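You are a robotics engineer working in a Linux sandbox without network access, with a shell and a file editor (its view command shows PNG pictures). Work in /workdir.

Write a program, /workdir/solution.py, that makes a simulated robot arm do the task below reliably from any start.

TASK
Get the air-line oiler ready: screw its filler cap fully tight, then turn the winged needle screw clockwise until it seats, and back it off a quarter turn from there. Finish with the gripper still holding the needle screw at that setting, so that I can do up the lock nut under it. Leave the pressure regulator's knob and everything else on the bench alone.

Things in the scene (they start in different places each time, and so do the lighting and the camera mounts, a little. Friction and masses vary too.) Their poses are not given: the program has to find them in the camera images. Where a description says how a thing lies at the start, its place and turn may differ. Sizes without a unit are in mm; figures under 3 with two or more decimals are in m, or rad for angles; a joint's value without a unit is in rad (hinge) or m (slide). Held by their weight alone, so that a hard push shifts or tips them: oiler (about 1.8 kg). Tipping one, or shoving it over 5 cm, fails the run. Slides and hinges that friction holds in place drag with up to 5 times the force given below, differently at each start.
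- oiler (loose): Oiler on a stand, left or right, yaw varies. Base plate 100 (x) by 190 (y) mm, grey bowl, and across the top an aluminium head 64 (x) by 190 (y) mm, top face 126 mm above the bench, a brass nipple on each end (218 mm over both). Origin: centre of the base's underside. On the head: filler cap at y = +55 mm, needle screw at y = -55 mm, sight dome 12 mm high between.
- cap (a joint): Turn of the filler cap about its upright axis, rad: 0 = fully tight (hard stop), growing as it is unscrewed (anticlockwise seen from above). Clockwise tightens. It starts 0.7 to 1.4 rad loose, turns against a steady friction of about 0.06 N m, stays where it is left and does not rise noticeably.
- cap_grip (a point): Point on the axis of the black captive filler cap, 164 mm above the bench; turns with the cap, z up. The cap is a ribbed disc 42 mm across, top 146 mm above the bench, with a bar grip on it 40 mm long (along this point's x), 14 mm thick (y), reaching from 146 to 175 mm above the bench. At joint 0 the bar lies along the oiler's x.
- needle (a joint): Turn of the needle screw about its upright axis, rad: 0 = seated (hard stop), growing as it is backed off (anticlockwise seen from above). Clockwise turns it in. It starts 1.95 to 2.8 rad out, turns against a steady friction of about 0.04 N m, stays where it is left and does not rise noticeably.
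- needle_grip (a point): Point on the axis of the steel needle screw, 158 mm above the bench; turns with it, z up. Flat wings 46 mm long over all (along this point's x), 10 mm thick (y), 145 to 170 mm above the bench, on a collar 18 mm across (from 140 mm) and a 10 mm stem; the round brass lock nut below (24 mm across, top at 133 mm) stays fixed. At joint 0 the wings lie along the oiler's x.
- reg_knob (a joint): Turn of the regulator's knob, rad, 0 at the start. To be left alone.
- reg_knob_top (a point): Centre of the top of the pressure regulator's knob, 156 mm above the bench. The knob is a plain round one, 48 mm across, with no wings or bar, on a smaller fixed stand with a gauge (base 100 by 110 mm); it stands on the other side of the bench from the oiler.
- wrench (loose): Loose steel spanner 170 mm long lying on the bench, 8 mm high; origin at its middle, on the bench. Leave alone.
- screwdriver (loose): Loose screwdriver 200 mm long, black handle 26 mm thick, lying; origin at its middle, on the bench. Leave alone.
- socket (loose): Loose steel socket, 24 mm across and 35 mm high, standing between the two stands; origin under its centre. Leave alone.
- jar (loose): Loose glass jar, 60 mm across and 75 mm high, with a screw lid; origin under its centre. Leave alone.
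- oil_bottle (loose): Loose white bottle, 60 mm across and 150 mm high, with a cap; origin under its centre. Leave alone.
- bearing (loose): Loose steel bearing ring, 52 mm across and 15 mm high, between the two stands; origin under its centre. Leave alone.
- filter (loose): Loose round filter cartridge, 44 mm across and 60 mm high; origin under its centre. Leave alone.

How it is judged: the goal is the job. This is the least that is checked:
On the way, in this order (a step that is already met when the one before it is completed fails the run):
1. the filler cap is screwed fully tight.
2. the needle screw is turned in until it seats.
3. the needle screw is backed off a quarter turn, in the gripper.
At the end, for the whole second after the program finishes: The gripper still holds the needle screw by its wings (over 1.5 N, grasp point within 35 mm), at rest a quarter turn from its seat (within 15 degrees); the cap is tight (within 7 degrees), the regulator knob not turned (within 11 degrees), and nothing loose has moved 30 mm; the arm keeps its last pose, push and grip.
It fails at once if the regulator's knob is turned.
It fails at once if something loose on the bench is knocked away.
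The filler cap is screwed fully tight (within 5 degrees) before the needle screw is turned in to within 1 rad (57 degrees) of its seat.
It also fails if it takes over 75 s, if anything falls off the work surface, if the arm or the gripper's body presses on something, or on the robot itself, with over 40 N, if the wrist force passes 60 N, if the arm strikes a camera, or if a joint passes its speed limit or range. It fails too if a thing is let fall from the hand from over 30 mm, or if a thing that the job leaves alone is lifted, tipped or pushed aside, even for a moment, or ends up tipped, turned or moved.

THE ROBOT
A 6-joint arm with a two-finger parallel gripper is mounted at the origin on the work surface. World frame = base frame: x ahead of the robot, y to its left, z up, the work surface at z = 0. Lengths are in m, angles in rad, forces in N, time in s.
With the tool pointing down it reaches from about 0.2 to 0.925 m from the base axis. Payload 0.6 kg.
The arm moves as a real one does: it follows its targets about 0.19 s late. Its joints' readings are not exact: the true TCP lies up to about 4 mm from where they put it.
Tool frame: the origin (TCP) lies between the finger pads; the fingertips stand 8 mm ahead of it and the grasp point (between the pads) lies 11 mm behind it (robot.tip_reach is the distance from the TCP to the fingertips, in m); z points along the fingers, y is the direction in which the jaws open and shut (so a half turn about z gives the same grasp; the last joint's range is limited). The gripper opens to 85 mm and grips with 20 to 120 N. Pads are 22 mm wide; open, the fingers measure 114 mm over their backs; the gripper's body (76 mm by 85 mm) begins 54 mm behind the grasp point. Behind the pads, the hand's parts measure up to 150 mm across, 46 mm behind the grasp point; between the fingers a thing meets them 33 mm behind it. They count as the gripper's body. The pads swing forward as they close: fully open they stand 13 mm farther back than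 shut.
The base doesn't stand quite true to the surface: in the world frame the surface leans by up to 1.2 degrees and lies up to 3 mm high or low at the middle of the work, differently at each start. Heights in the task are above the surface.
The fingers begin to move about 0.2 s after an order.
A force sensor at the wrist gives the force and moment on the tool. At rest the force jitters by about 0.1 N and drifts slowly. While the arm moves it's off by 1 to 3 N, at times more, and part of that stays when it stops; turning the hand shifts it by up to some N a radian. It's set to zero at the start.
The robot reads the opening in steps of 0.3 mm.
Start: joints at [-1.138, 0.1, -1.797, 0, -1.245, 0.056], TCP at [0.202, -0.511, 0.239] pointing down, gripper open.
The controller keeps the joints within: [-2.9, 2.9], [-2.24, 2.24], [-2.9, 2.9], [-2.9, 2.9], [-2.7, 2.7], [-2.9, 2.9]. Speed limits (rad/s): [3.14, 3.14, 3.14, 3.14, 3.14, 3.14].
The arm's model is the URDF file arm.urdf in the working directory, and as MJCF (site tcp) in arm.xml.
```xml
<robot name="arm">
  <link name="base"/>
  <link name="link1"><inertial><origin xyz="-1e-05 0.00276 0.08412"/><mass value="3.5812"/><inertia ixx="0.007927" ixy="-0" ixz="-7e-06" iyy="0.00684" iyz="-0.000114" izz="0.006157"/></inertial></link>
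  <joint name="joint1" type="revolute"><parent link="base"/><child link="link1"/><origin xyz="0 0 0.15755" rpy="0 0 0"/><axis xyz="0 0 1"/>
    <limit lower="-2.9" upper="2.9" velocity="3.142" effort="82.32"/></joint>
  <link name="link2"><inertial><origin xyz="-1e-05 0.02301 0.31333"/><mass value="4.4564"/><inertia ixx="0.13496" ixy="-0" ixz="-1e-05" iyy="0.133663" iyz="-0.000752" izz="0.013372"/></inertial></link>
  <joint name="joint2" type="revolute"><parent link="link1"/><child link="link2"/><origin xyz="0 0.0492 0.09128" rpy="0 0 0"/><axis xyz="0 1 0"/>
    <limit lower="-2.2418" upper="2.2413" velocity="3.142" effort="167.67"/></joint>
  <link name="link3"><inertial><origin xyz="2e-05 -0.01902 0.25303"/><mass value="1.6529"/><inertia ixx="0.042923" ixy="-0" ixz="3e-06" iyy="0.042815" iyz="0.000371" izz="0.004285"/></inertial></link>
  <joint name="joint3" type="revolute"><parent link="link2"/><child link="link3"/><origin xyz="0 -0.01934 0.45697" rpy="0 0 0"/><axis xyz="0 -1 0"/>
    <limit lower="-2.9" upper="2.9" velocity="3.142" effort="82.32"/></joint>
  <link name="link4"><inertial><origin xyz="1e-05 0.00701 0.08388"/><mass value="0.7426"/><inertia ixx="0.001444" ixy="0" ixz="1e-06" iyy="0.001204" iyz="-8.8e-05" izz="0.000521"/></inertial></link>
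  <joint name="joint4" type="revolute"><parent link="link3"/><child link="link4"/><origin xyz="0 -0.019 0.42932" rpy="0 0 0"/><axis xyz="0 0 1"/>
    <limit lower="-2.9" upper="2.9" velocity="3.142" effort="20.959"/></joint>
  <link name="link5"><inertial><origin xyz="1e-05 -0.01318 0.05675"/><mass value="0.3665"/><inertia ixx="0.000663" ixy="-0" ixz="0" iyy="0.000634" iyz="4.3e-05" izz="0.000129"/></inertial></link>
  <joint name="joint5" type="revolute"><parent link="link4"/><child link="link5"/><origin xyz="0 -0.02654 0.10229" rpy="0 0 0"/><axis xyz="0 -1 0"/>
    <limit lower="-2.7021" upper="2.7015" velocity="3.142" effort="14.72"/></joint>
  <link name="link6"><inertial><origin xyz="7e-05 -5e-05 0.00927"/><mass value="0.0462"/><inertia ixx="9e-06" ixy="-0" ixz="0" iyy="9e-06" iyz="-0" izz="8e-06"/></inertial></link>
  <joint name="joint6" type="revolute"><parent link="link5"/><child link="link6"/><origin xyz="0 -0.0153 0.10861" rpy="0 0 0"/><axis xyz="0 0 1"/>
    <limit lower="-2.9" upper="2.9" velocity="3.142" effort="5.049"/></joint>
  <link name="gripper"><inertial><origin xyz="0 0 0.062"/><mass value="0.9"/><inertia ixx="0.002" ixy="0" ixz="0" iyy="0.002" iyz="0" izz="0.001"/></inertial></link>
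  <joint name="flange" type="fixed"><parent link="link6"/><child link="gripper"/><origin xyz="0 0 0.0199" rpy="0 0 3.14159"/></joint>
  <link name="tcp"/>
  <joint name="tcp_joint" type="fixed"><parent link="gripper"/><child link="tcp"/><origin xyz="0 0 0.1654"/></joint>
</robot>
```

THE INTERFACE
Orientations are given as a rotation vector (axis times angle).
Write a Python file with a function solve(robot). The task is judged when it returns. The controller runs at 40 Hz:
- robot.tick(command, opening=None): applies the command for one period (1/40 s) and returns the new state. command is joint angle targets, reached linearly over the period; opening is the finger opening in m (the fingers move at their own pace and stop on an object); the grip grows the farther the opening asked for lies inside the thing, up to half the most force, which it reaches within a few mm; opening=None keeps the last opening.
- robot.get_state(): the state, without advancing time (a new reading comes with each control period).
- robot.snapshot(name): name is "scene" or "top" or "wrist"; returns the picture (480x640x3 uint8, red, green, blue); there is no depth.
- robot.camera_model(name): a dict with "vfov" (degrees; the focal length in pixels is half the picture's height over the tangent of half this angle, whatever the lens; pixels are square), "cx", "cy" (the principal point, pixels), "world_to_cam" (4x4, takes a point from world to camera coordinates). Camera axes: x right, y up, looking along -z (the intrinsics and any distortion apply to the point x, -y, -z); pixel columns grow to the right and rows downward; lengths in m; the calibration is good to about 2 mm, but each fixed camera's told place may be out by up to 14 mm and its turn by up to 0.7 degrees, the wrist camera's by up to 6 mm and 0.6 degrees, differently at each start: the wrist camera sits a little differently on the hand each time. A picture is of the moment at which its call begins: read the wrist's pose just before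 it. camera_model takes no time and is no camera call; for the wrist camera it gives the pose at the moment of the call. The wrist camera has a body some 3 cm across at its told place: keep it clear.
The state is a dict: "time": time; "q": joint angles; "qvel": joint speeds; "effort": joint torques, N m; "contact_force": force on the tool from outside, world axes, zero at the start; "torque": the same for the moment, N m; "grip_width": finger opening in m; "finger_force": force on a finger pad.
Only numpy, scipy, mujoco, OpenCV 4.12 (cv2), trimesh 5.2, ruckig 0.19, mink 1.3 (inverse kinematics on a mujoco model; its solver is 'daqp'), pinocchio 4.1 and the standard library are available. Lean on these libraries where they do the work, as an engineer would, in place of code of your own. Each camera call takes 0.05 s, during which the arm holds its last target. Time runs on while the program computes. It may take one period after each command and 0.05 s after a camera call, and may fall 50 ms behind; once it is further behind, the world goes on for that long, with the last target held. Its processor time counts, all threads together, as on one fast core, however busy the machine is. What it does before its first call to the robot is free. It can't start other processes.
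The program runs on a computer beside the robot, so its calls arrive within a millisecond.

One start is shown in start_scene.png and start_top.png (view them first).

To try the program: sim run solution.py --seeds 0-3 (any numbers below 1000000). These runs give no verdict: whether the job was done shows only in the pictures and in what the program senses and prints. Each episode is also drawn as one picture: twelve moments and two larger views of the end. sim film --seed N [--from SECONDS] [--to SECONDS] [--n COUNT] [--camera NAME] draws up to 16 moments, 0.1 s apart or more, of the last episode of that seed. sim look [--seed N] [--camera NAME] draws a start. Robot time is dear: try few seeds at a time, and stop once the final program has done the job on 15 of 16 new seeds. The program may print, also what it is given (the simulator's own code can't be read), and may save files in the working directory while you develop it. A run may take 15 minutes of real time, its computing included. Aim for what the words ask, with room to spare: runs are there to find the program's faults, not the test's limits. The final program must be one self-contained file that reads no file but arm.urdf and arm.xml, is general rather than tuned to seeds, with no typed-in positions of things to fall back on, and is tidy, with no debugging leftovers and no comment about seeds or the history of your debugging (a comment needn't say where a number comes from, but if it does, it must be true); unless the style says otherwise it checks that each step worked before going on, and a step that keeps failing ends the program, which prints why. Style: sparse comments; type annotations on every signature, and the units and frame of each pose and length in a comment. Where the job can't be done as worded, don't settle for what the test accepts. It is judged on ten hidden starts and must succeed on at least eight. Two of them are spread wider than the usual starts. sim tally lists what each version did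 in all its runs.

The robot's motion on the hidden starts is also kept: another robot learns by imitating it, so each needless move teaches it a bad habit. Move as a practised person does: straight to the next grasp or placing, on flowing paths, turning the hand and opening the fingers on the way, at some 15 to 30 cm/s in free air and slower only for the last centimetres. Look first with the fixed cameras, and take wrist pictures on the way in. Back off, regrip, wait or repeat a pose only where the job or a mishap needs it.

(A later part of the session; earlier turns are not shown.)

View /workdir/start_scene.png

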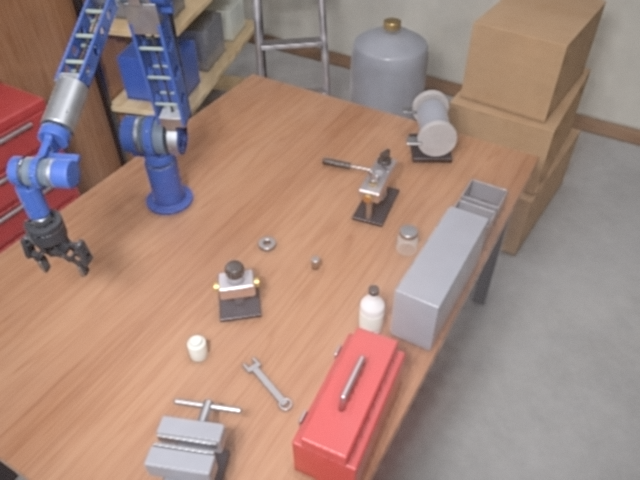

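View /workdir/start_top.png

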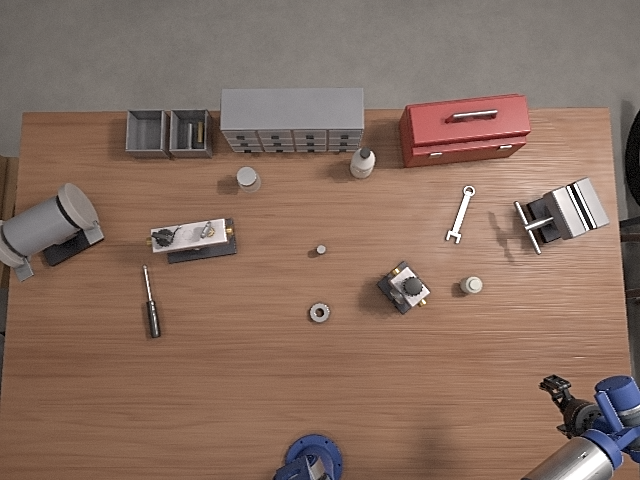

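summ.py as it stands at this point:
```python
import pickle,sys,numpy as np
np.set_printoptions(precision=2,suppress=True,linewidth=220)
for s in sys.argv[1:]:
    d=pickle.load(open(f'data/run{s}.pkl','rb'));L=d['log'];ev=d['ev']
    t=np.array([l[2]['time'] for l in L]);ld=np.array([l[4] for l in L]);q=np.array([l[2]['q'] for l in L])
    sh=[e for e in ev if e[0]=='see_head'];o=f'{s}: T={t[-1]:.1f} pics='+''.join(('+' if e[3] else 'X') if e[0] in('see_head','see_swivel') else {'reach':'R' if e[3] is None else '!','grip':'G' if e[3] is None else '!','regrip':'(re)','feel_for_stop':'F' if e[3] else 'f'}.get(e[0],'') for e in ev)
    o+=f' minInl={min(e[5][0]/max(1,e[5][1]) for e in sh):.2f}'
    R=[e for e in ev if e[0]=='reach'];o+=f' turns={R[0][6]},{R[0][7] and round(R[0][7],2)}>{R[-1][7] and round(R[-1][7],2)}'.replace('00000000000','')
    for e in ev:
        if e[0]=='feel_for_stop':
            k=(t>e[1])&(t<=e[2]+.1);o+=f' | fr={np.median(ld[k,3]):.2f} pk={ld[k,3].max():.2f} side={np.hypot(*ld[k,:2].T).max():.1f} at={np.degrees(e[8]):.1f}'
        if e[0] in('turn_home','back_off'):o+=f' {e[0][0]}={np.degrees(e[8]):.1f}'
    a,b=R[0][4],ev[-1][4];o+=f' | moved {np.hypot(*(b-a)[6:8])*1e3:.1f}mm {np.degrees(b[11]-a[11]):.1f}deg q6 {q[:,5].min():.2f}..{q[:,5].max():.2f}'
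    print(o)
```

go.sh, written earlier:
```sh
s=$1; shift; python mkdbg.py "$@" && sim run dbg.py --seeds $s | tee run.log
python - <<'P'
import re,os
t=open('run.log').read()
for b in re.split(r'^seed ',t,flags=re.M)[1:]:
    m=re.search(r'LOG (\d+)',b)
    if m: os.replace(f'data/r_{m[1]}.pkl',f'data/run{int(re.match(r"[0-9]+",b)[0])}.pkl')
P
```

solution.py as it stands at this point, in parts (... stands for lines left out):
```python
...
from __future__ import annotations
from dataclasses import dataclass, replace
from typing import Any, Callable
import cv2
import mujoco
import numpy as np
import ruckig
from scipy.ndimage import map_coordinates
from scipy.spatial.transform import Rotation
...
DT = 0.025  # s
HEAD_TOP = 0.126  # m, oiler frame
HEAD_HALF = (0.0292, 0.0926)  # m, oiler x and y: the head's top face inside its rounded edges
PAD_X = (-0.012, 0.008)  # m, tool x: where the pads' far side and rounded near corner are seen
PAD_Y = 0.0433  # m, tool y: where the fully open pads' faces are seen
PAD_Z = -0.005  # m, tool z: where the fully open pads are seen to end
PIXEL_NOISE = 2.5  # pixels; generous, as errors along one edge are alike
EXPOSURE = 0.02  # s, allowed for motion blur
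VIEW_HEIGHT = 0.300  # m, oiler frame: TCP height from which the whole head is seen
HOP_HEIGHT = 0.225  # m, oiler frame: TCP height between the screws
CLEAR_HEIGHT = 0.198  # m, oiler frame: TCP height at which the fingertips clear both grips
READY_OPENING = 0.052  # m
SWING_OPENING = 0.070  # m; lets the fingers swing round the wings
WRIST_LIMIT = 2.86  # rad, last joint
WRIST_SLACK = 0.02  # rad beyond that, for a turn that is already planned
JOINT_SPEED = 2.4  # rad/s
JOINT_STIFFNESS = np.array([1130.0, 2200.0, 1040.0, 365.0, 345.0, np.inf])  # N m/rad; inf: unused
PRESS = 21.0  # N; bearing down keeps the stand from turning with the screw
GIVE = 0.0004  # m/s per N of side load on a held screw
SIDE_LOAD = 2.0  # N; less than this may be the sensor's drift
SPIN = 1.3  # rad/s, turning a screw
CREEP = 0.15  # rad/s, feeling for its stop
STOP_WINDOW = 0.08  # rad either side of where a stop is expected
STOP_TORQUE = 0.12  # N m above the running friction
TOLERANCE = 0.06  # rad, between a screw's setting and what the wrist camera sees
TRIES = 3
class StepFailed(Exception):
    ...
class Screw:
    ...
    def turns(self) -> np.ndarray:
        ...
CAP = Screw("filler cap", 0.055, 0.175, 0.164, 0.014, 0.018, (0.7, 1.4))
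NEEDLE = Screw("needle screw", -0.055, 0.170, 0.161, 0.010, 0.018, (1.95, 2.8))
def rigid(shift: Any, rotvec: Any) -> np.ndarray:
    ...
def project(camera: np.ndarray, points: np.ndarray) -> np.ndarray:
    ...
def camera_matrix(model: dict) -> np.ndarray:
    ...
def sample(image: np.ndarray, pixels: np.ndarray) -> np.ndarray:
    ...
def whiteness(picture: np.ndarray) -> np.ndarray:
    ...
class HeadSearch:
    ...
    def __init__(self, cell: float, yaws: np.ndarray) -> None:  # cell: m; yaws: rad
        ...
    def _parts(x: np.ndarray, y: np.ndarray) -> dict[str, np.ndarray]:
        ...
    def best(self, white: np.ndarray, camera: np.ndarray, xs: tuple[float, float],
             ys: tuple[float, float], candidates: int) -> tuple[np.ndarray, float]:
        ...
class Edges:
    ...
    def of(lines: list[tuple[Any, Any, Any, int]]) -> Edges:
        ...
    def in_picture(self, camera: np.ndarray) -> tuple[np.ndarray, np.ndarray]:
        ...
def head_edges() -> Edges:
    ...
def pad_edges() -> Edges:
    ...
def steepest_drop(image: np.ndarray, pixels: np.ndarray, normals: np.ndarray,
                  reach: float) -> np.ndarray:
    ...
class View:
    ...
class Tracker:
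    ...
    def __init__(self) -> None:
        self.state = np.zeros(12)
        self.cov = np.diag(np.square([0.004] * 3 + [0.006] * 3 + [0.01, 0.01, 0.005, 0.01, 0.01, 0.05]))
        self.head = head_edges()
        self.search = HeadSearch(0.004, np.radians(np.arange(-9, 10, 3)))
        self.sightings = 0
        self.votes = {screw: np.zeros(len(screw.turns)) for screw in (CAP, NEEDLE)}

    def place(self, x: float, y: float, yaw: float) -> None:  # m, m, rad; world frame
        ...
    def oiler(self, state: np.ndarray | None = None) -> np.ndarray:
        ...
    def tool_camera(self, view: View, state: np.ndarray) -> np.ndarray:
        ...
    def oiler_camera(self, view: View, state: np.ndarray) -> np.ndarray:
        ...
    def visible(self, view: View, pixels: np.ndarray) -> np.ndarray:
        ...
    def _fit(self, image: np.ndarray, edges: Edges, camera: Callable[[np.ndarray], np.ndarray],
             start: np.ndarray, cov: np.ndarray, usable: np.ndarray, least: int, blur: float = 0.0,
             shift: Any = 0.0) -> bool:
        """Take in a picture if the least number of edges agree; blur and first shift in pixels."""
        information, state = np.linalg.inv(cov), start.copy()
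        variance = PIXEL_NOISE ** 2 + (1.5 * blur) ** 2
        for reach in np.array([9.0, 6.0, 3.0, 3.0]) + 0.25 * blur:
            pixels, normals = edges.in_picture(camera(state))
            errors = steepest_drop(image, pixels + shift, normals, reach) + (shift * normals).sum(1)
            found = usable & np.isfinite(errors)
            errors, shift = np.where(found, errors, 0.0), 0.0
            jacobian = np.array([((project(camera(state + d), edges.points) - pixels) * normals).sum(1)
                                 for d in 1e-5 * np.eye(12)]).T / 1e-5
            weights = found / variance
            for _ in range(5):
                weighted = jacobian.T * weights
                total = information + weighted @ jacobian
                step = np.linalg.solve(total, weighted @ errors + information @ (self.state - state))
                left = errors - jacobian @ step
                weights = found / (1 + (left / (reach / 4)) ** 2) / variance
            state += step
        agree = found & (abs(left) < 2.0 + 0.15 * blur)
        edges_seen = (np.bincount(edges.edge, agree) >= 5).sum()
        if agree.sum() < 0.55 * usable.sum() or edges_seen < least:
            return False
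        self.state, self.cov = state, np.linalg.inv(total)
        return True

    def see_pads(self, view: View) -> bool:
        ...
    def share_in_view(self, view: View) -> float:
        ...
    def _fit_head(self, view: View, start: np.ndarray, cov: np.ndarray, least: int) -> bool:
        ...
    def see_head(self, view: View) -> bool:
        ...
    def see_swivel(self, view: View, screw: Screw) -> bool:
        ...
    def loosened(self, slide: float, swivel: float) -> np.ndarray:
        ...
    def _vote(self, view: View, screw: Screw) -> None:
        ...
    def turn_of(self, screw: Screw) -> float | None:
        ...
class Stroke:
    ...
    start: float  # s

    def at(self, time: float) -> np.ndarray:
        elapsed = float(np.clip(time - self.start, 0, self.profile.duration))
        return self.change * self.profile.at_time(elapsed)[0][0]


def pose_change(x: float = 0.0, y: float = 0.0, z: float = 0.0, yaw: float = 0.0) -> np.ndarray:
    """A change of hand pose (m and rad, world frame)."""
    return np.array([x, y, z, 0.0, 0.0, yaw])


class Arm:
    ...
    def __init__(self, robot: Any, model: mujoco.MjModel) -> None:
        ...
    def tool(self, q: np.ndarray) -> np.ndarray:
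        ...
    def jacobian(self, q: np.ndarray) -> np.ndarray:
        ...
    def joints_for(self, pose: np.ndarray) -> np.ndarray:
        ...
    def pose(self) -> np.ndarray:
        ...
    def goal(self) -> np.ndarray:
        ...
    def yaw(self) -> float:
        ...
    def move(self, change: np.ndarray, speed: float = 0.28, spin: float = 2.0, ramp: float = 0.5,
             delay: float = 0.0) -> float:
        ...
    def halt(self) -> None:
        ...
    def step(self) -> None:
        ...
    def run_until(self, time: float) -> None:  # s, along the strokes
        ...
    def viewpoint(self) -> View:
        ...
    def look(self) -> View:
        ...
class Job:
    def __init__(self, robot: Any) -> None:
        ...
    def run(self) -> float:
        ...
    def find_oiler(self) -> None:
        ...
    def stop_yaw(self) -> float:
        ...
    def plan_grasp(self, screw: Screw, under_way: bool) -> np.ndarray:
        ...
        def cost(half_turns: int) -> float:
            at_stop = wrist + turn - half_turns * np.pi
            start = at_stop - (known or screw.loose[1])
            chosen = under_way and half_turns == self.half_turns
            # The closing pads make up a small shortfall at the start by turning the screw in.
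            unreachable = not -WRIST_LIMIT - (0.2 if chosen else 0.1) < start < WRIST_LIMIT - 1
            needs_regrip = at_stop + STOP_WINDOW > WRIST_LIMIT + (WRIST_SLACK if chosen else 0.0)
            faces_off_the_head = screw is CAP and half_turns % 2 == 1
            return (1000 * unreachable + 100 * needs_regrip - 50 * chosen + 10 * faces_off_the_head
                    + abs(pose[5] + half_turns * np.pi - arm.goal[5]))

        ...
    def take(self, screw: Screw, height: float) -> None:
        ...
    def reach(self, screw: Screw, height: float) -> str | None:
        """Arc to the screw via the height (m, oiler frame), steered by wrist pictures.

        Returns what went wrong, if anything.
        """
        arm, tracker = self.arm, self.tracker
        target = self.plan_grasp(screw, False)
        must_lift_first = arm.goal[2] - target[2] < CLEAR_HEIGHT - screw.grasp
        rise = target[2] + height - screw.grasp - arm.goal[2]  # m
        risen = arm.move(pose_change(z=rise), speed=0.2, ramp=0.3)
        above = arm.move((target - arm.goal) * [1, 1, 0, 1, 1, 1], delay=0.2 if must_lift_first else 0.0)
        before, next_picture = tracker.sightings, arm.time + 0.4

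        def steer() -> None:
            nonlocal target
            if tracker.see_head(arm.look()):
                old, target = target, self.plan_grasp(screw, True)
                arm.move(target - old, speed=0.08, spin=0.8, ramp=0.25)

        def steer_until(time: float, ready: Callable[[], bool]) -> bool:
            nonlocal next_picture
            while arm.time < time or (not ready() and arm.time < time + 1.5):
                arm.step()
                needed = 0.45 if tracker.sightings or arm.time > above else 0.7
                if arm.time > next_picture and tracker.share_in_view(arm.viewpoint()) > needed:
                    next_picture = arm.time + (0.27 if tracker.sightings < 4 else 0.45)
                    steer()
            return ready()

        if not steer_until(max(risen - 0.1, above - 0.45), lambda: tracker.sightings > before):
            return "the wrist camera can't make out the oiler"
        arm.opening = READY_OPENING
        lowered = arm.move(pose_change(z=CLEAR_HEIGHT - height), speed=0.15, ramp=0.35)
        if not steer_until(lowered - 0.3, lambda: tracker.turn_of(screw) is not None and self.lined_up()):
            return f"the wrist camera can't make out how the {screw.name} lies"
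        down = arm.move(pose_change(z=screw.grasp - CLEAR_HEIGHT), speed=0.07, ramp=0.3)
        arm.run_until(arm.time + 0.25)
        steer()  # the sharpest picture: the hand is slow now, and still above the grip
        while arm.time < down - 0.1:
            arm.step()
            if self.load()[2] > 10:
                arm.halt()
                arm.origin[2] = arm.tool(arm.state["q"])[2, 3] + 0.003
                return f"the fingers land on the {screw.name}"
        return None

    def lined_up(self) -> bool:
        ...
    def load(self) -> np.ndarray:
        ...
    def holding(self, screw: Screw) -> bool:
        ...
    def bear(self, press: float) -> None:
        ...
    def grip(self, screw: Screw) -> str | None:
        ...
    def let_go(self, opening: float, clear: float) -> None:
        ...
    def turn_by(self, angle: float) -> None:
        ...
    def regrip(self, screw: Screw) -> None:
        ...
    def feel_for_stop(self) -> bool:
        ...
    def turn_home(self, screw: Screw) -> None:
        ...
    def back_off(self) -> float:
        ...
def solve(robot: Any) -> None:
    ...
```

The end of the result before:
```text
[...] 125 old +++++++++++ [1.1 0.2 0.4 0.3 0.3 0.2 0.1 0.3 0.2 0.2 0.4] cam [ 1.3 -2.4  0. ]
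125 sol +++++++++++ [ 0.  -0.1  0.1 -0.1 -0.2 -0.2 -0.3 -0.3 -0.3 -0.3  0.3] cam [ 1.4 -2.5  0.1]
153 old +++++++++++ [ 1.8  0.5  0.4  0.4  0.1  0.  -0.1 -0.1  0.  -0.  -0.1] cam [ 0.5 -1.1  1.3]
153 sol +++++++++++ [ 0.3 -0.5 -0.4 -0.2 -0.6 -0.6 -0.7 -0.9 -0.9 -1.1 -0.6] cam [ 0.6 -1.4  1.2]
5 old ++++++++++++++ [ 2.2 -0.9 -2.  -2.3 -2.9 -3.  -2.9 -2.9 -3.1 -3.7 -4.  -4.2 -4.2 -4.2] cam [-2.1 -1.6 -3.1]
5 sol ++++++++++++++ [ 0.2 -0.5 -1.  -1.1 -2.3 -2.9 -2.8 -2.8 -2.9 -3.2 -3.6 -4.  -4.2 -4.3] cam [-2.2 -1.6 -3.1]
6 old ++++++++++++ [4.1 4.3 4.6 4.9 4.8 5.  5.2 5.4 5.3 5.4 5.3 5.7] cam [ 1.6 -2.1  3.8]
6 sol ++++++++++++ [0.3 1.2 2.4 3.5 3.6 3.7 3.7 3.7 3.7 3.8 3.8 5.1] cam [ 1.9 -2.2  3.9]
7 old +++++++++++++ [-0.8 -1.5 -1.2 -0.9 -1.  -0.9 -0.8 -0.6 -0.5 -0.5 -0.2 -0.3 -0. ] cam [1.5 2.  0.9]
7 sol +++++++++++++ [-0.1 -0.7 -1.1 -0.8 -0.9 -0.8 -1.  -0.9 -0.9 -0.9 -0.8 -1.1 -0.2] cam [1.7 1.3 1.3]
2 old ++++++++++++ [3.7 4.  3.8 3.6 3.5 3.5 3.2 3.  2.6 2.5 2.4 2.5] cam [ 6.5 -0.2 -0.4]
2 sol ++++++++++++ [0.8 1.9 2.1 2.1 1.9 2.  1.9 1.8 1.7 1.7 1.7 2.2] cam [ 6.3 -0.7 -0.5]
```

```bash
cd /workdir; sed -i 's/variance = PIXEL_NOISE \*\* 2 + (1.5 \* blur) \*\* 2/variance = PIXEL_NOISE ** 2 + blur ** 2/; s/\[0.01, 0.01, 0.005, 0.01, 0.01, 0.05\]/[0.01, 0.01, 0.008, 0.01, 0.01, 0.05]/' solution.py; bash go.sh 11,156,6 | grep -v -e drawn -e LOG -e printed; python summ.py 11 156 6; python show.py 156 11 | cut -c1-170
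```

View /workdir/pics/m1.png

```text
seed 11: ran (17.24 s, 0.07 s of it while the program computed)
  peaks (forces smoothed over 0.04 s; joint_speed as a share of its limit): {'wrist_N': 27.35, 'joint_speed': 0.63}
    Cap tight; holding the needle screw 89.9 degrees from its seat.
seed 156: ran (16.46 s, 0.11 s of it while the program computed)
  peaks (forces smoothed over 0.04 s; joint_speed as a share of its limit): {'wrist_N': 28.87, 'joint_speed': 0.66}
    Cap tight; holding the needle screw 89.7 degrees from its seat.
seed 6: ran (16.73 s, 0.18 s of it while the program computed)
  peaks (forces smoothed over 0.04 s; joint_speed as a share of its limit): {'wrist_N': 25.86, 'joint_speed': 0.68}
    Cap tight; holding the needle screw 89.7 degrees from its seat.
3 run
11: T=15.9 pics=++++++RGF++++++RGF++ minInl=0.76 turns=1.13006,2.26>2.28 | fr=0.23 pk=0.42 side=4.0 at=-1.0 t=-0.7 | fr=0.14 pk=0.47 side=3.2 at=-0.6 t=-0.2 b=89.9 | moved 1.4mm -1.4deg q6 -0.93..1.40
156: T=15.1 pics=++++++RGF++++++RGF++ minInl=0.75 turns=0.75002,2.76>2.76 | fr=0.09 pk=0.37 side=3.9 at=-0.7 t=-0.5 | fr=0.15 pk=0.42 side=6.1 at=-0.7 t=-0.9 b=89.7 | moved 1.5mm -1.1deg q6 -2.28..0.65
6: T=15.2 pics=+++++RGF+++++RGF++ minInl=0.79 turns=0.77002,2.0>1.98 | fr=0.22 pk=0.41 side=2.5 at=-1.0 t=-0.8 | fr=0.21 pk=0.46 side=1.9 at=-0.9 t=-0.3 b=89.7 | moved 1.6mm -1.5deg q6 -1.83..0.40
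seed 156
  find_oiler 0.0 0.1 None
  see_head 1.73 1.73 True [   4.77   -1.49   -2.39   -0.01    0.06    0.01  578.21 -269.57    2.91    0.01    0.01  -53.78] [61.   63.    3.    0.67] [0.   2.76]
  see_head 2.0 2.0 True [   4.8    -1.47   -2.36   -0.01    0.04    0.02  579.16 -269.82    5.88    0.03   -0.01  -53.96] [85.   88.    4.    0.79] [0.75 2.76]
  see_head 2.27 2.27 True [   4.83   -1.36   -2.36    0.02    0.03    0.04  579.47 -269.72    5.67    0.05   -0.02  -53.97] [86.   88.    4.    0.66] [0.77 2.76]
  see_head 2.55 2.55 True [   4.9    -1.28   -2.33    0.01    0.01    0.1   579.4  -270.6     6.71    0.16   -0.14  -54.17] [65.   65.    3.    0.82] [0.75 2.76]
  see_head 2.83 2.83 True [   4.95   -1.55   -2.22   -0.1    -0.02    0.08  579.07 -271.51    7.06    0.23   -0.22  -54.29] [56.   57.    3.    0.77] [0.75 2.76]
  see_head 3.1 3.1 True [   5.11   -1.94   -2.01   -0.23   -0.11    0.04  578.34 -272.35    6.94    0.25   -0.28  -54.34] [47.   50.    3.    0.69] [0.75 2.76]
  reach 0.1 3.48 None
  grip 3.48 4.12 None
  feel_for_stop 4.12 5.7 True
  see_swivel 5.75 5.75 True [   5.19   -2.02   -1.89   -0.26   -0.16    0.03  576.73 -273.89    6.59    0.25   -0.22  -54.59] [30.   31.    2.    0.15] [0.75 2.76]
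  turn_home 4.12 5.75 None
  let_go 5.75 6.12 None
  see_head 6.58 6.58 True [   5.19   -2.02   -1.89   -0.26   -0.16    0.03  576.8  -273.52    6.53    0.24   -0.22  -54.79] [33.   44.    2.    0.26] [0.75 2.76]
  see_head 7.03 7.03 True [   5.24   -2.04   -1.84   -0.27   -0.19    0.03  576.94 -273.51    6.5     0.24   -0.19  -54.57] [58.   63.    3.    0.55] [0.75 2.76]
  see_head 7.47 7.47 True [   5.4    -2.12   -1.57   -0.32   -0.29    0.04  576.61 -272.86    5.74    0.32   -0.11  -54.63] [71.   82.    4.    1.08] [0.75 2.76]
  see_head 7.92 7.92 True [   5.5    -2.08   -1.44   -0.32   -0.35    0.06  576.31 -272.6     5.21    0.36   -0.07  -54.67] [57.   76.    3.    1.89] [0.75 2.76]
  see_head 8.47 8.47 True [   5.49   -1.55   -1.43   -0.16   -0.36    0.16  576.08 -271.69    4.06    0.4    -0.17  -54.83] [61.   65.    3.    0.71] [0.75 2.76]
  reach 6.12 8.93 None
  grip 8.93 9.6 None
  feel_for_stop 9.6 12.72 True
  see_swivel 12.78 12.78 True [   5.48   -1.56   -1.43   -0.17   -0.36    0.16  576.49 -271.61    4.02    0.4    -0.18  -54.7 ] [34.   36.    2.    0.16] [0.75 2.76]
  turn_home 9.6 12.78 None
  see_swivel 15.1 15.1 True [   5.63   -1.56   -1.3    -0.18   -0.43    0.17  576.88 -271.89    4.73    0.38   -0.21  -55.41] [34.   34.    2.    0.45] [0.75 2.76]
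  back_off 12.78 15.1 1.565608245211848
seed 11
  find_oiler 0.0 0.17 None
  see_head 2.72 2.72 True [  6.5   -1.84  -1.78   0.1    0.08  -0.11 556.05 153.86   1.08   0.02  -0.   -59.4 ] [53.  58.   3.   0.7] [0.  2.3]
  see_head 2.99 2.99 True [  6.53  -1.84  -1.74   0.1    0.06  -0.11 556.81 154.02   2.13   0.05  -0.02 -59.12] [79.   88.    4.    0.87] [1.11 2.28]
  see_head 3.27 3.27 True [  6.57  -1.83  -1.72   0.1    0.04  -0.1  556.75 154.52   1.2    0.08  -0.03 -59.  ] [67.   88.    3.    0.72] [1.13 2.26]
  see_head 3.54 3.54 True [  6.57  -1.48  -1.8    0.18   0.06  -0.   557.55 154.97   0.29   0.02   0.   -58.97] [70.   74.    4.    0.84] [1.13 2.26]
  see_head 3.82 3.82 True [  6.48  -1.59  -1.87   0.12   0.11   0.01 557.62 154.44  -0.46   0.01  -0.05 -58.9 ] [59.   66.    3.    0.92] [1.11 2.26]
  see_head 4.17 4.17 True [  6.34  -1.78  -1.95   0.04   0.18   0.01 557.6  153.99  -1.69  -0.06   0.01 -58.85] [48.  51.   3.   0.6] [1.13 2.26]
  reach 0.17 4.54 None
  grip 4.54 5.19 None
  feel_for_stop 5.19 7.12 True
  see_swivel 7.17 7.17 True [  6.37  -1.82  -1.9    0.02   0.16   0.01 556.88 153.26  -1.93  -0.06   0.05 -59.12] [31.   31.    2.    0.23] [1.13 2.26]
  turn_home 5.19 7.17 None
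  let_go 7.17 7.54 None
  see_head 7.99 7.99 True [  6.35  -1.82  -1.91   0.02   0.17   0.01 556.69 154.28  -1.82  -0.04   0.05 -59.74] [40.  45.   2.   0.2] [1.13 2.26]
  see_head 8.44 8.44 True [  6.36  -1.76  -1.94   0.04   0.17   0.01 556.64 154.1   -1.73  -0.04   0.03 -59.6 ] [53.   65.    3.    1.06] [1.13 2.26]
  see_head 8.89 8.89 True [  6.35  -1.79  -1.91   0.02   0.17   0.02 556.44 154.27  -2.17  -0.03   0.06 -59.55] [74.   85.    4.    0.62] [1.13 2.28]
  see_head 9.34 9.34 True [  6.49  -1.54  -1.72   0.06   0.08   0.1  556.09 154.94  -3.13   0.03   0.09 -59.69] [62.   75.    4.    1.17] [1.13 2.28]
  see_head 9.67 9.67 True [  6.46  -1.3   -1.73   0.13   0.09   0.15 556.03 155.39  -3.65   0.02   0.01 -59.77] [65.   74.    4.    0.51] [1.13 2.28]
  reach 7.54 10.12 None
  grip 10.12 10.82 None
  feel_for_stop 10.82 13.57 True
  see_swivel 13.62 13.62 True [  6.45  -1.32  -1.72   0.13   0.09   0.15 556.6  155.    -3.69   0.01   0.   -60.13] [35.   36.    2.    0.21] [1.13 2.28]
  turn_home 10.82 13.62 None
  see_swivel 15.94 15.94 True [  6.46  -1.31  -1.72   0.13   0.09   0.15 556.58 154.96  -3.73   0.04  -0.05 -60.22] [30.   34.    2.    0.53] [1.13 2.28]
  back_off 13.62 15.94 1.5685518120759463
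```

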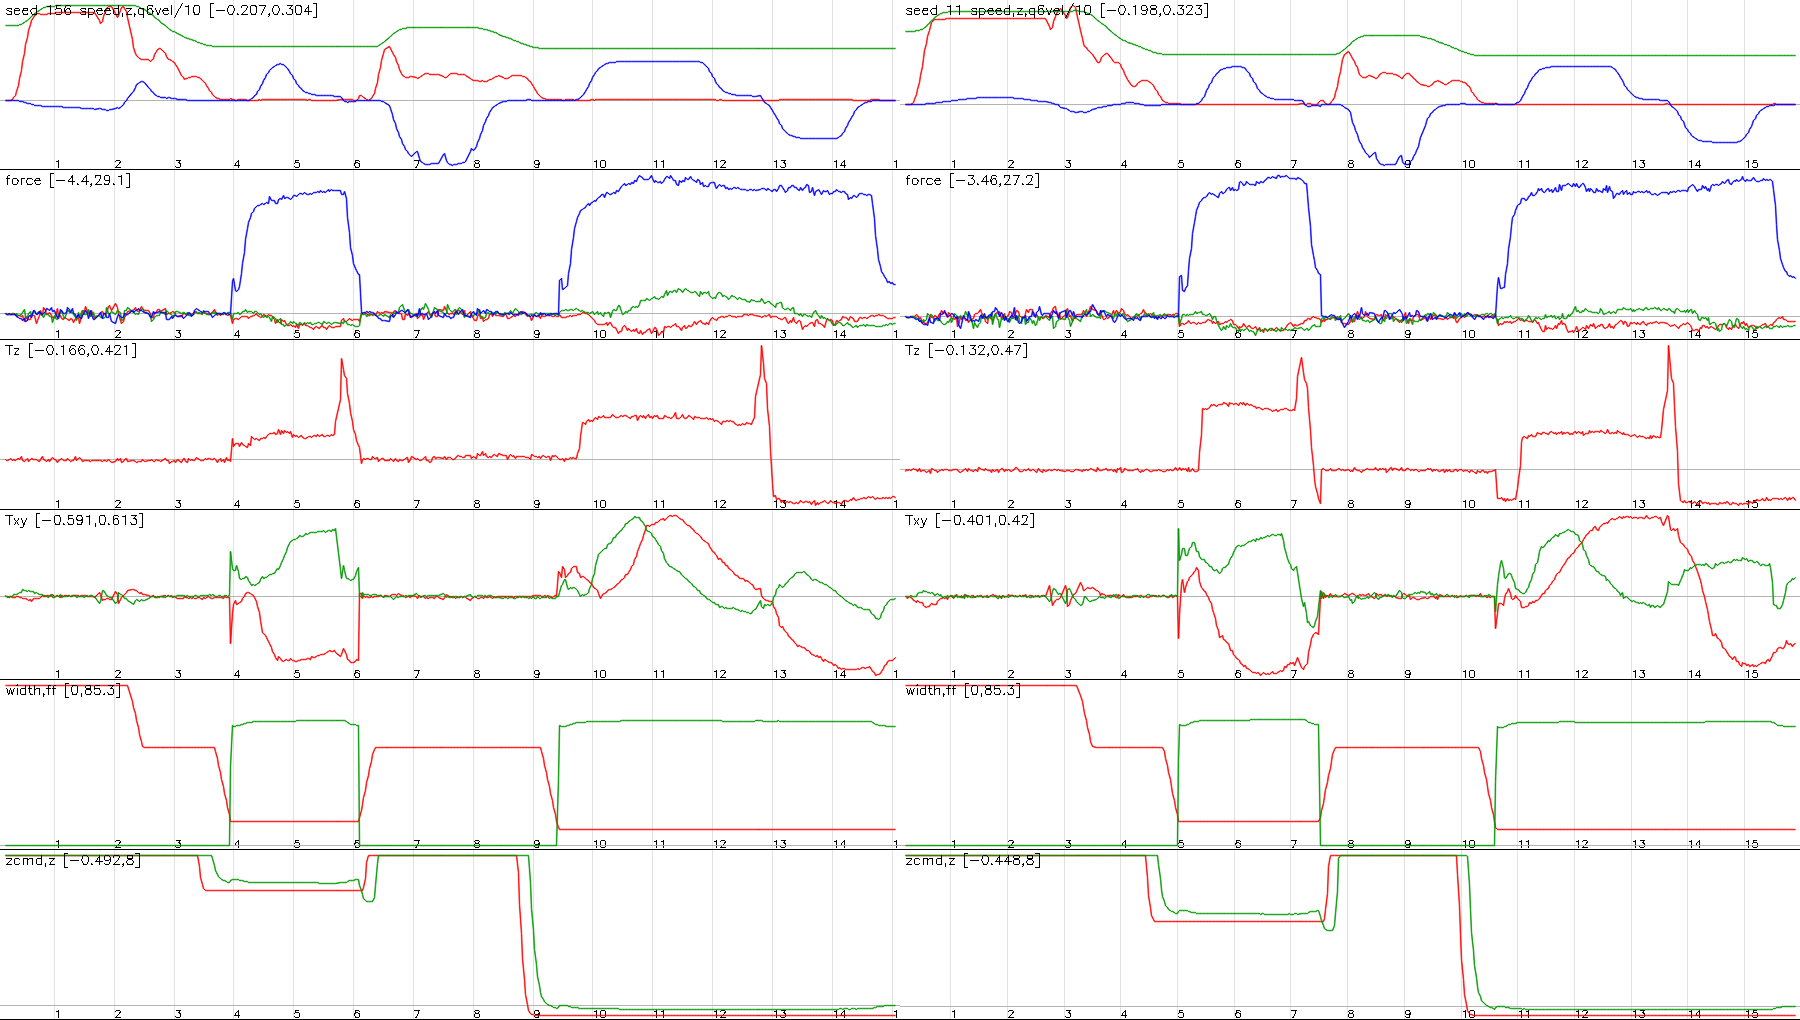

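```bash
cd /workdir; python - <<'E'
a=open('solution.py').read()
o='''still above the grip
'''
assert a.count(o)==1
a=a.replace(o,o+'''        if not self.lined_up():
            arm.halt()
            return f"the pictures disagree about the {screw.name}"
''')
a=a.replace('''def pose_change(x: float = 0.0, y: float = 0.0, z: float = 0.0, yaw: float = 0.0)''','''def pose_change(z: float = 0.0, yaw: float = 0.0)''').replace('np.array([x, y, z, 0.0, 0.0, yaw])','np.array([0.0, 0.0, z, 0.0, 0.0, yaw])').replace('"""A change of hand pose (m and rad, world frame)."""','"""A rise (m) and turn (rad) of the hand as a change of pose, world frame."""')
a=a.replace("        # The closing pads make","        # The closing pads make")
open('solution.py','w').write(a)
E
awk 'length>110' solution.py; sim run solution.py --seeds 300-307 | tee fin1.log | grep -v printed
```

```text
seed 300: ran (16.35 s, 0.25 s of it while the program computed)
  peaks (forces smoothed over 0.04 s; joint_speed as a share of its limit): {'wrist_N': 27.05, 'joint_speed': 0.66}
    Cap tight; holding the needle screw 89.7 degrees from its seat.
seed 301: ran (15.72 s, 0.12 s of it while the program computed)
  peaks (forces smoothed over 0.04 s; joint_speed as a share of its limit): {'wrist_N': 28.33, 'joint_speed': 0.42}
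    Cap tight; holding the needle screw 90.0 degrees from its seat.
seed 302: ran (15.57 s, 0.15 s of it while the program computed)
  peaks (forces smoothed over 0.04 s; joint_speed as a share of its limit): {'wrist_N': 28.26, 'joint_speed': 0.48}
    Cap tight; holding the needle screw 90.0 degrees from its seat.
seed 303: ran (15.71 s, 0.23 s of it while the program computed)
  peaks (forces smoothed over 0.04 s; joint_speed as a share of its limit): {'wrist_N': 26.13, 'joint_speed': 0.67}
    Cap tight; holding the needle screw 88.9 degrees from its seat.
seed 304: ran (17.09 s, 0.09 s of it while the program computed)
  peaks (forces smoothed over 0.04 s; joint_speed as a share of its limit): {'wrist_N': 29.45, 'joint_speed': 0.67}
    Cap tight; holding the needle screw 89.6 degrees from its seat.
seed 305: ran (16.25 s)
  peaks (forces smoothed over 0.04 s; joint_speed as a share of its limit): {'wrist_N': 29.36, 'joint_speed': 0.67}
    Cap tight; holding the needle screw 89.6 degrees from its seat.
seed 306: ran (15.78 s, 0.06 s of it while the program computed)
  peaks (forces smoothed over 0.04 s; joint_speed as a share of its limit): {'wrist_N': 27.31, 'joint_speed': 0.44}
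    Cap tight; holding the needle screw 90.3 degrees from its seat.
seed 307: ran (16.25 s, 0.1 s of it while the program computed)
  peaks (forces smoothed over 0.04 s; joint_speed as a share of its limit): {'wrist_N': 25.37, 'joint_speed': 0.39}
    Cap tight; holding the needle screw 89.4 degrees from its seat.
seed 300 drawn, picture: /workdir/pics/film_45_300.png
seed 301 drawn, picture: /workdir/pics/film_45_301.png
seed 302 drawn, picture: /workdir/pics/film_45_302.png
seed 303 drawn, picture: /workdir/pics/film_45_303.png
seed 304 drawn, picture: /workdir/pics/film_45_304.png
seed 305 drawn, picture: /workdir/pics/film_45_305.png
seed 306 drawn, picture: /workdir/pics/film_45_306.png
seed 307 drawn, picture: /workdir/pics/film_45_307.png
8 run
```

```bash
cd /workdir; sim run solution.py --seeds 308-315 | tee fin2.log | grep -v -e printed -e drawn; python - <<'E'
import cv2,glob,numpy as np
F=[sorted(glob.glob(f'pics/film_*_{s}.png'))[-1] for s in range(300,316)]
T=[cv2.resize(cv2.imread(f)[675:],None,fx=.8,fy=.8,interpolation=cv2.INTER_AREA) for f in F]
for k in (0,1): cv2.imwrite(f'pics/m{k+1}.png',np.vstack([np.hstack(T[8*k+r:8*k+r+2]) for r in range(0,8,2)]))
E
sim tally solution.py
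```

View /workdir/pics/m1.png

View /workdir/pics/m2.png

```text
seed 308: ran (16.93 s, 0.06 s of it while the program computed)
  peaks (forces smoothed over 0.04 s; joint_speed as a share of its limit): {'wrist_N': 27.16, 'joint_speed': 0.67}
    Cap tight; holding the needle screw 89.5 degrees from its seat.
seed 309: ran (16.58 s, 0.06 s of it while the program computed)
  peaks (forces smoothed over 0.04 s; joint_speed as a share of its limit): {'wrist_N': 28.41, 'joint_speed': 0.67}
    Cap tight; holding the needle screw 89.6 degrees from its seat.
seed 310: ran (17.57 s, 0.14 s of it while the program computed)
  peaks (forces smoothed over 0.04 s; joint_speed as a share of its limit): {'wrist_N': 29.4, 'joint_speed': 0.67}
    Cap tight; holding the needle screw 89.5 degrees from its seat.
seed 311: ran (17.06 s, 0.16 s of it while the program computed)
  peaks (forces smoothed over 0.04 s; joint_speed as a share of its limit): {'wrist_N': 28.62, 'joint_speed': 0.67}
    Cap tight; holding the needle screw 89.5 degrees from its seat.
seed 312: ran (17.35 s)
  peaks (forces smoothed over 0.04 s; joint_speed as a share of its limit): {'wrist_N': 29.89, 'joint_speed': 0.67}
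    Cap tight; holding the needle screw 89.8 degrees from its seat.
seed 313: ran (17.3 s)
  peaks (forces smoothed over 0.04 s; joint_speed as a share of its limit): {'wrist_N': 27.54, 'joint_speed': 0.67}
    Cap tight; holding the needle screw 89.5 degrees from its seat.
seed 314: ran (14.77 s)
  peaks (forces smoothed over 0.04 s; joint_speed as a share of its limit): {'wrist_N': 25.8, 'joint_speed': 0.44}
    Cap tight; holding the needle screw 89.8 degrees from its seat.
seed 315: ran (17.11 s, 0.08 s of it while the program computed)
  peaks (forces smoothed over 0.04 s; joint_speed as a share of its limit): {'wrist_N': 28.28, 'joint_speed': 0.67}
    Cap tight; holding the needle screw 89.2 degrees from its seat.
8 run
versions 1-1: 12 runs
version 2, app.py: 4 runs, on seeds 0-3; peak wrist force 1 N, highest fall 0 mm, largest shift of a thing to be left alone 0 mm
version 3, dbg.py: 2 runs, on seeds 0-1; peak wrist force 8 N, highest fall 0 mm, largest shift of a thing to be left alone 0 mm
version 4, dbg.py: 2 runs, on seeds 1-2; peak wrist force 24 N, highest fall 0 mm, largest shift of a thing to be left alone 0 mm
version 5, dbg.py: 2 runs, on seeds 2-3; peak wrist force 33 N, highest fall 0 mm, largest shift of a thing to be left alone 0 mm
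version 6, dbg.py: 4 runs, on seeds 4-7; peak wrist force 28 N, highest fall 0 mm, largest shift of a thing to be left alone 0 mm
version 7, dbg.py: 1 runs, on seeds 1; peak wrist force 6 N, highest fall 0 mm, largest shift of a thing to be left alone 0 mm
version 8, dbg.py: 1 runs, on seeds 4; peak wrist force 29 N, highest fall 0 mm, largest shift of a thing to be left alone 0 mm
version 9, dbg.py: 1 runs, on seeds 3; peak wrist force 29 N, highest fall 0 mm, largest shift of a thing to be left alone 0 mm
version 10, dbg.py: 1 runs, on seeds 1; peak wrist force 24 N, highest fall 0 mm, largest shift of a thing to be left alone 0 mm
version 11, dbg.py: 4 runs, on seeds 11,125,153,156; peak wrist force 31 N, highest fall 0 mm, largest shift of a thing to be left alone 0 mm
version 12, dbg.py: 3 runs, on seeds 6,11,156; peak wrist force 29 N, highest fall 0 mm, largest shift of a thing to be left alone 0 mm
version 13, solution.py as it stands: 16 runs, on seeds 300-315; peak wrist force 30 N, highest fall 0 mm, largest shift of a thing to be left alone 0 mm
```

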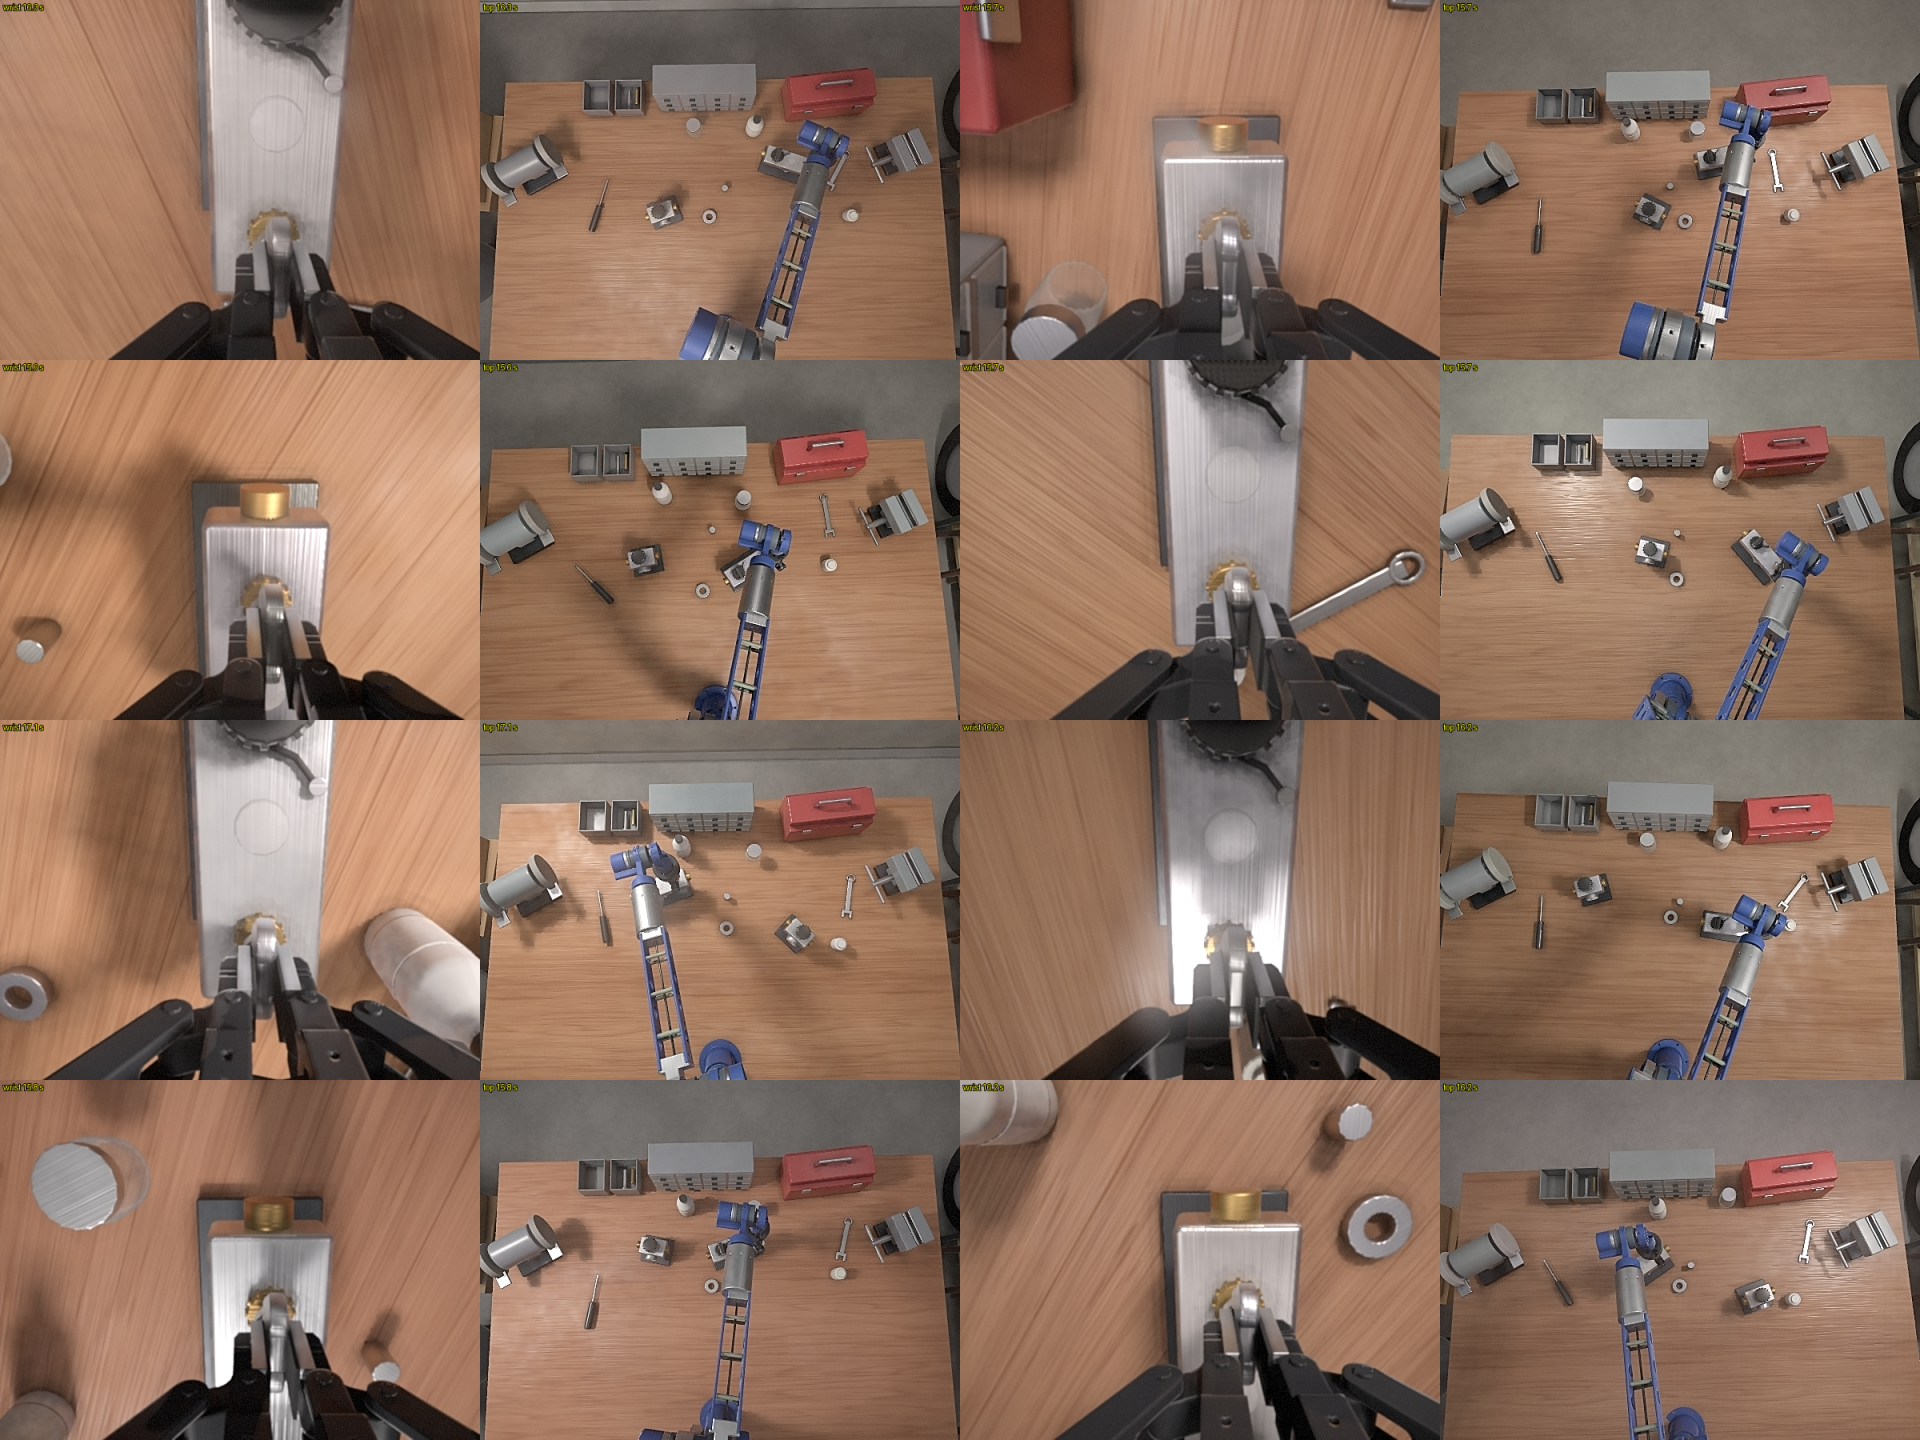

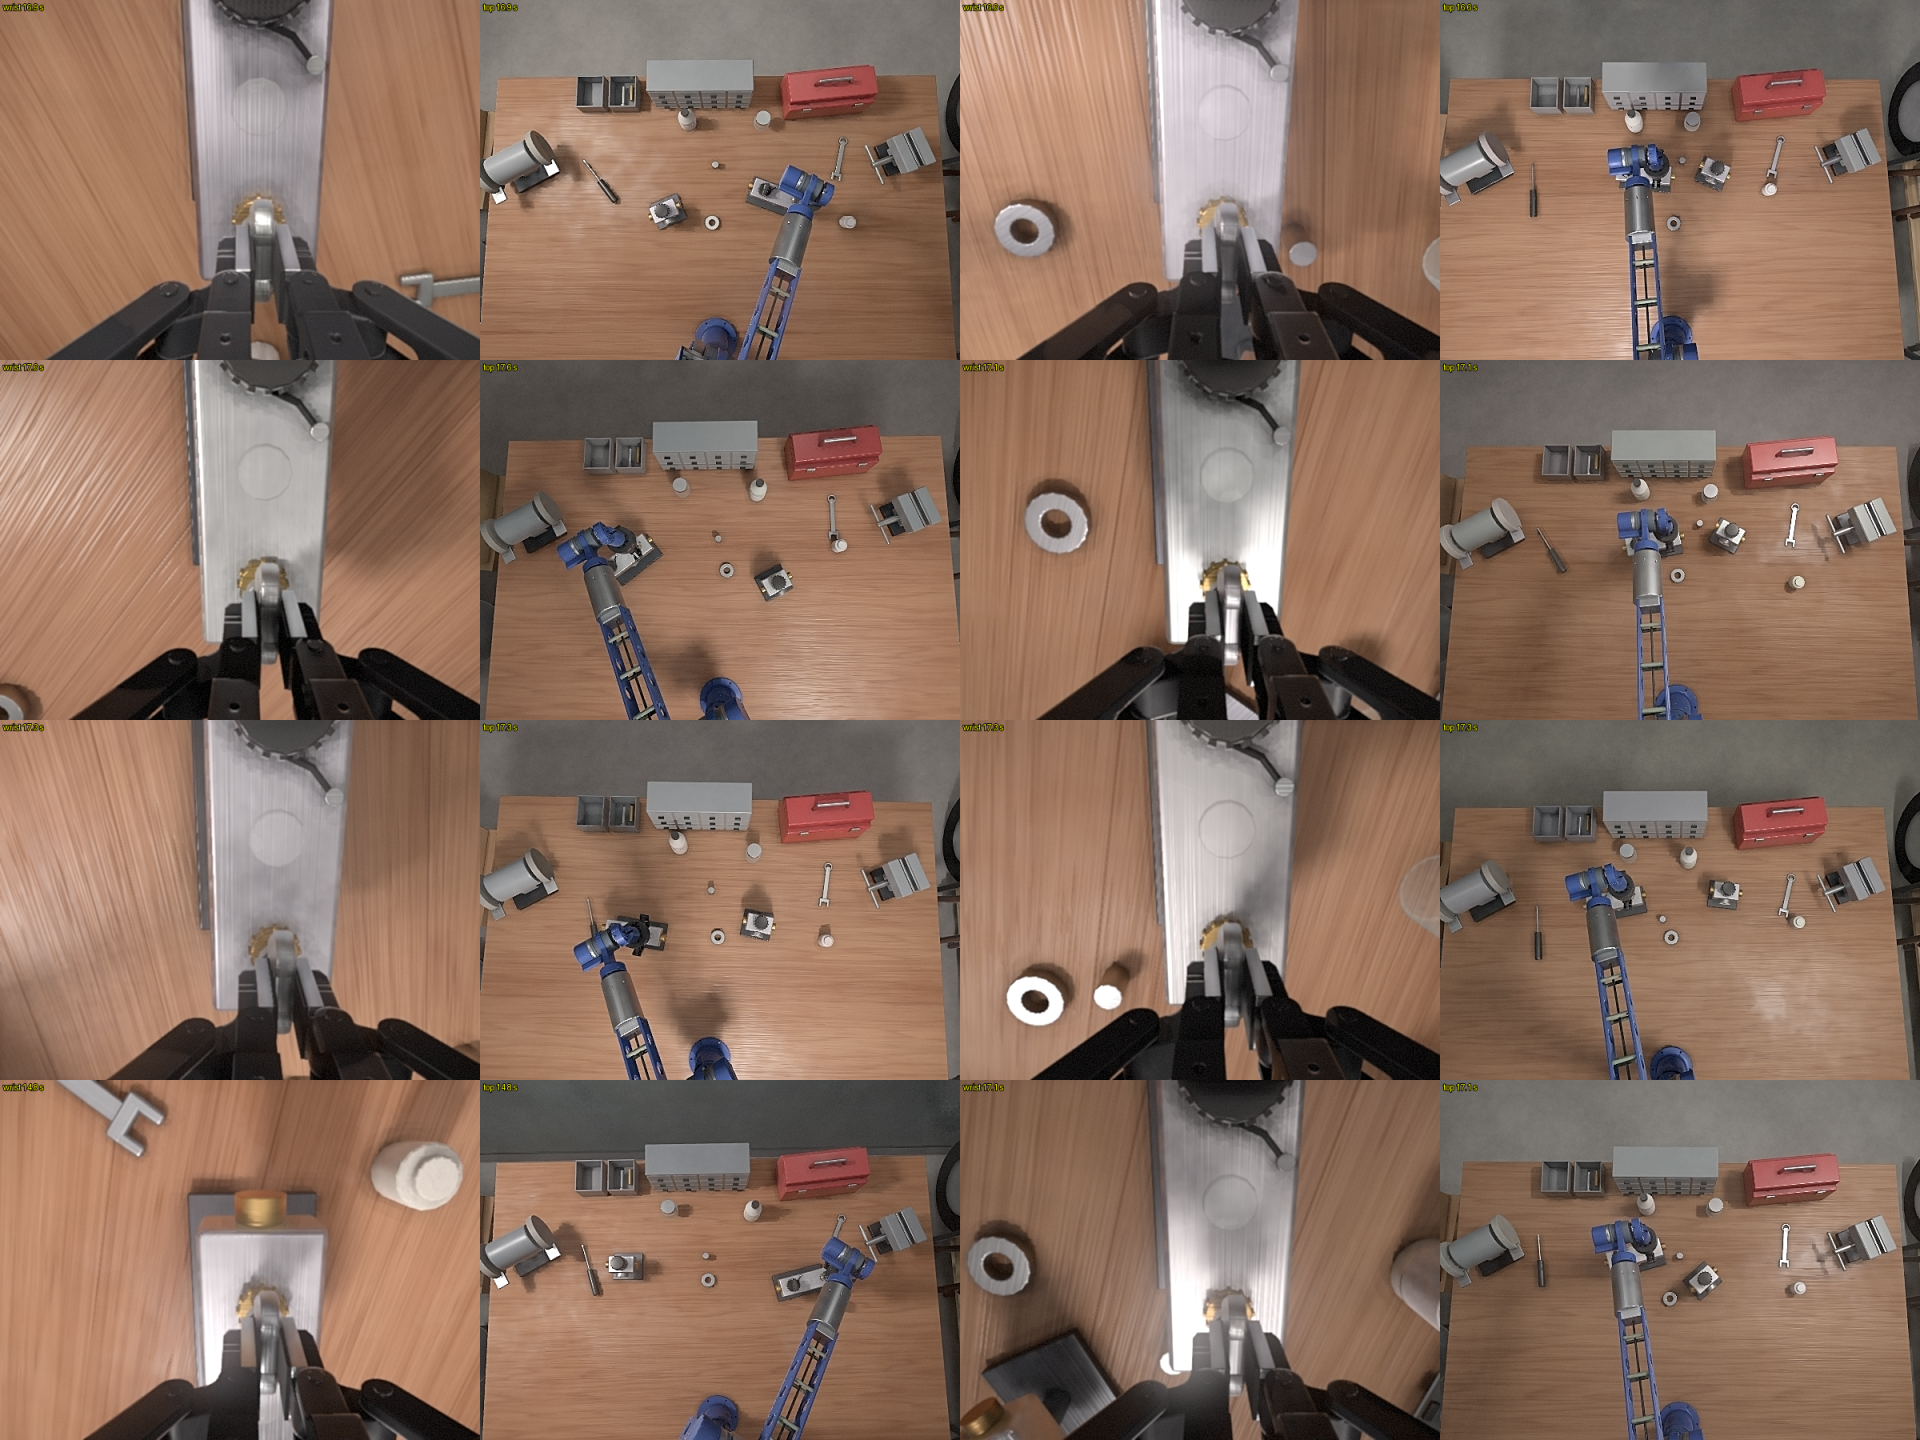

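```bash
cd /workdir; mkdir -p dev; for f in *.py *.log *.sh data looks; do [ "$f" = solution.py ] || mv "$f" dev/; done; rm -rf __pycache__; ls; grep -n -i -E "seed|dbg|debug|open\(" solution.py; sim tally solution.py | tail -1
```

```text
arm.urdf
arm.xml
dev
pics
solution.py
start_scene.png
start_top.png
version 13, solution.py as it stands: 16 runs, on seeds 300-315; peak wrist force 30 N, highest fall 0 mm, largest shift of a thing to be left alone 0 mm
```

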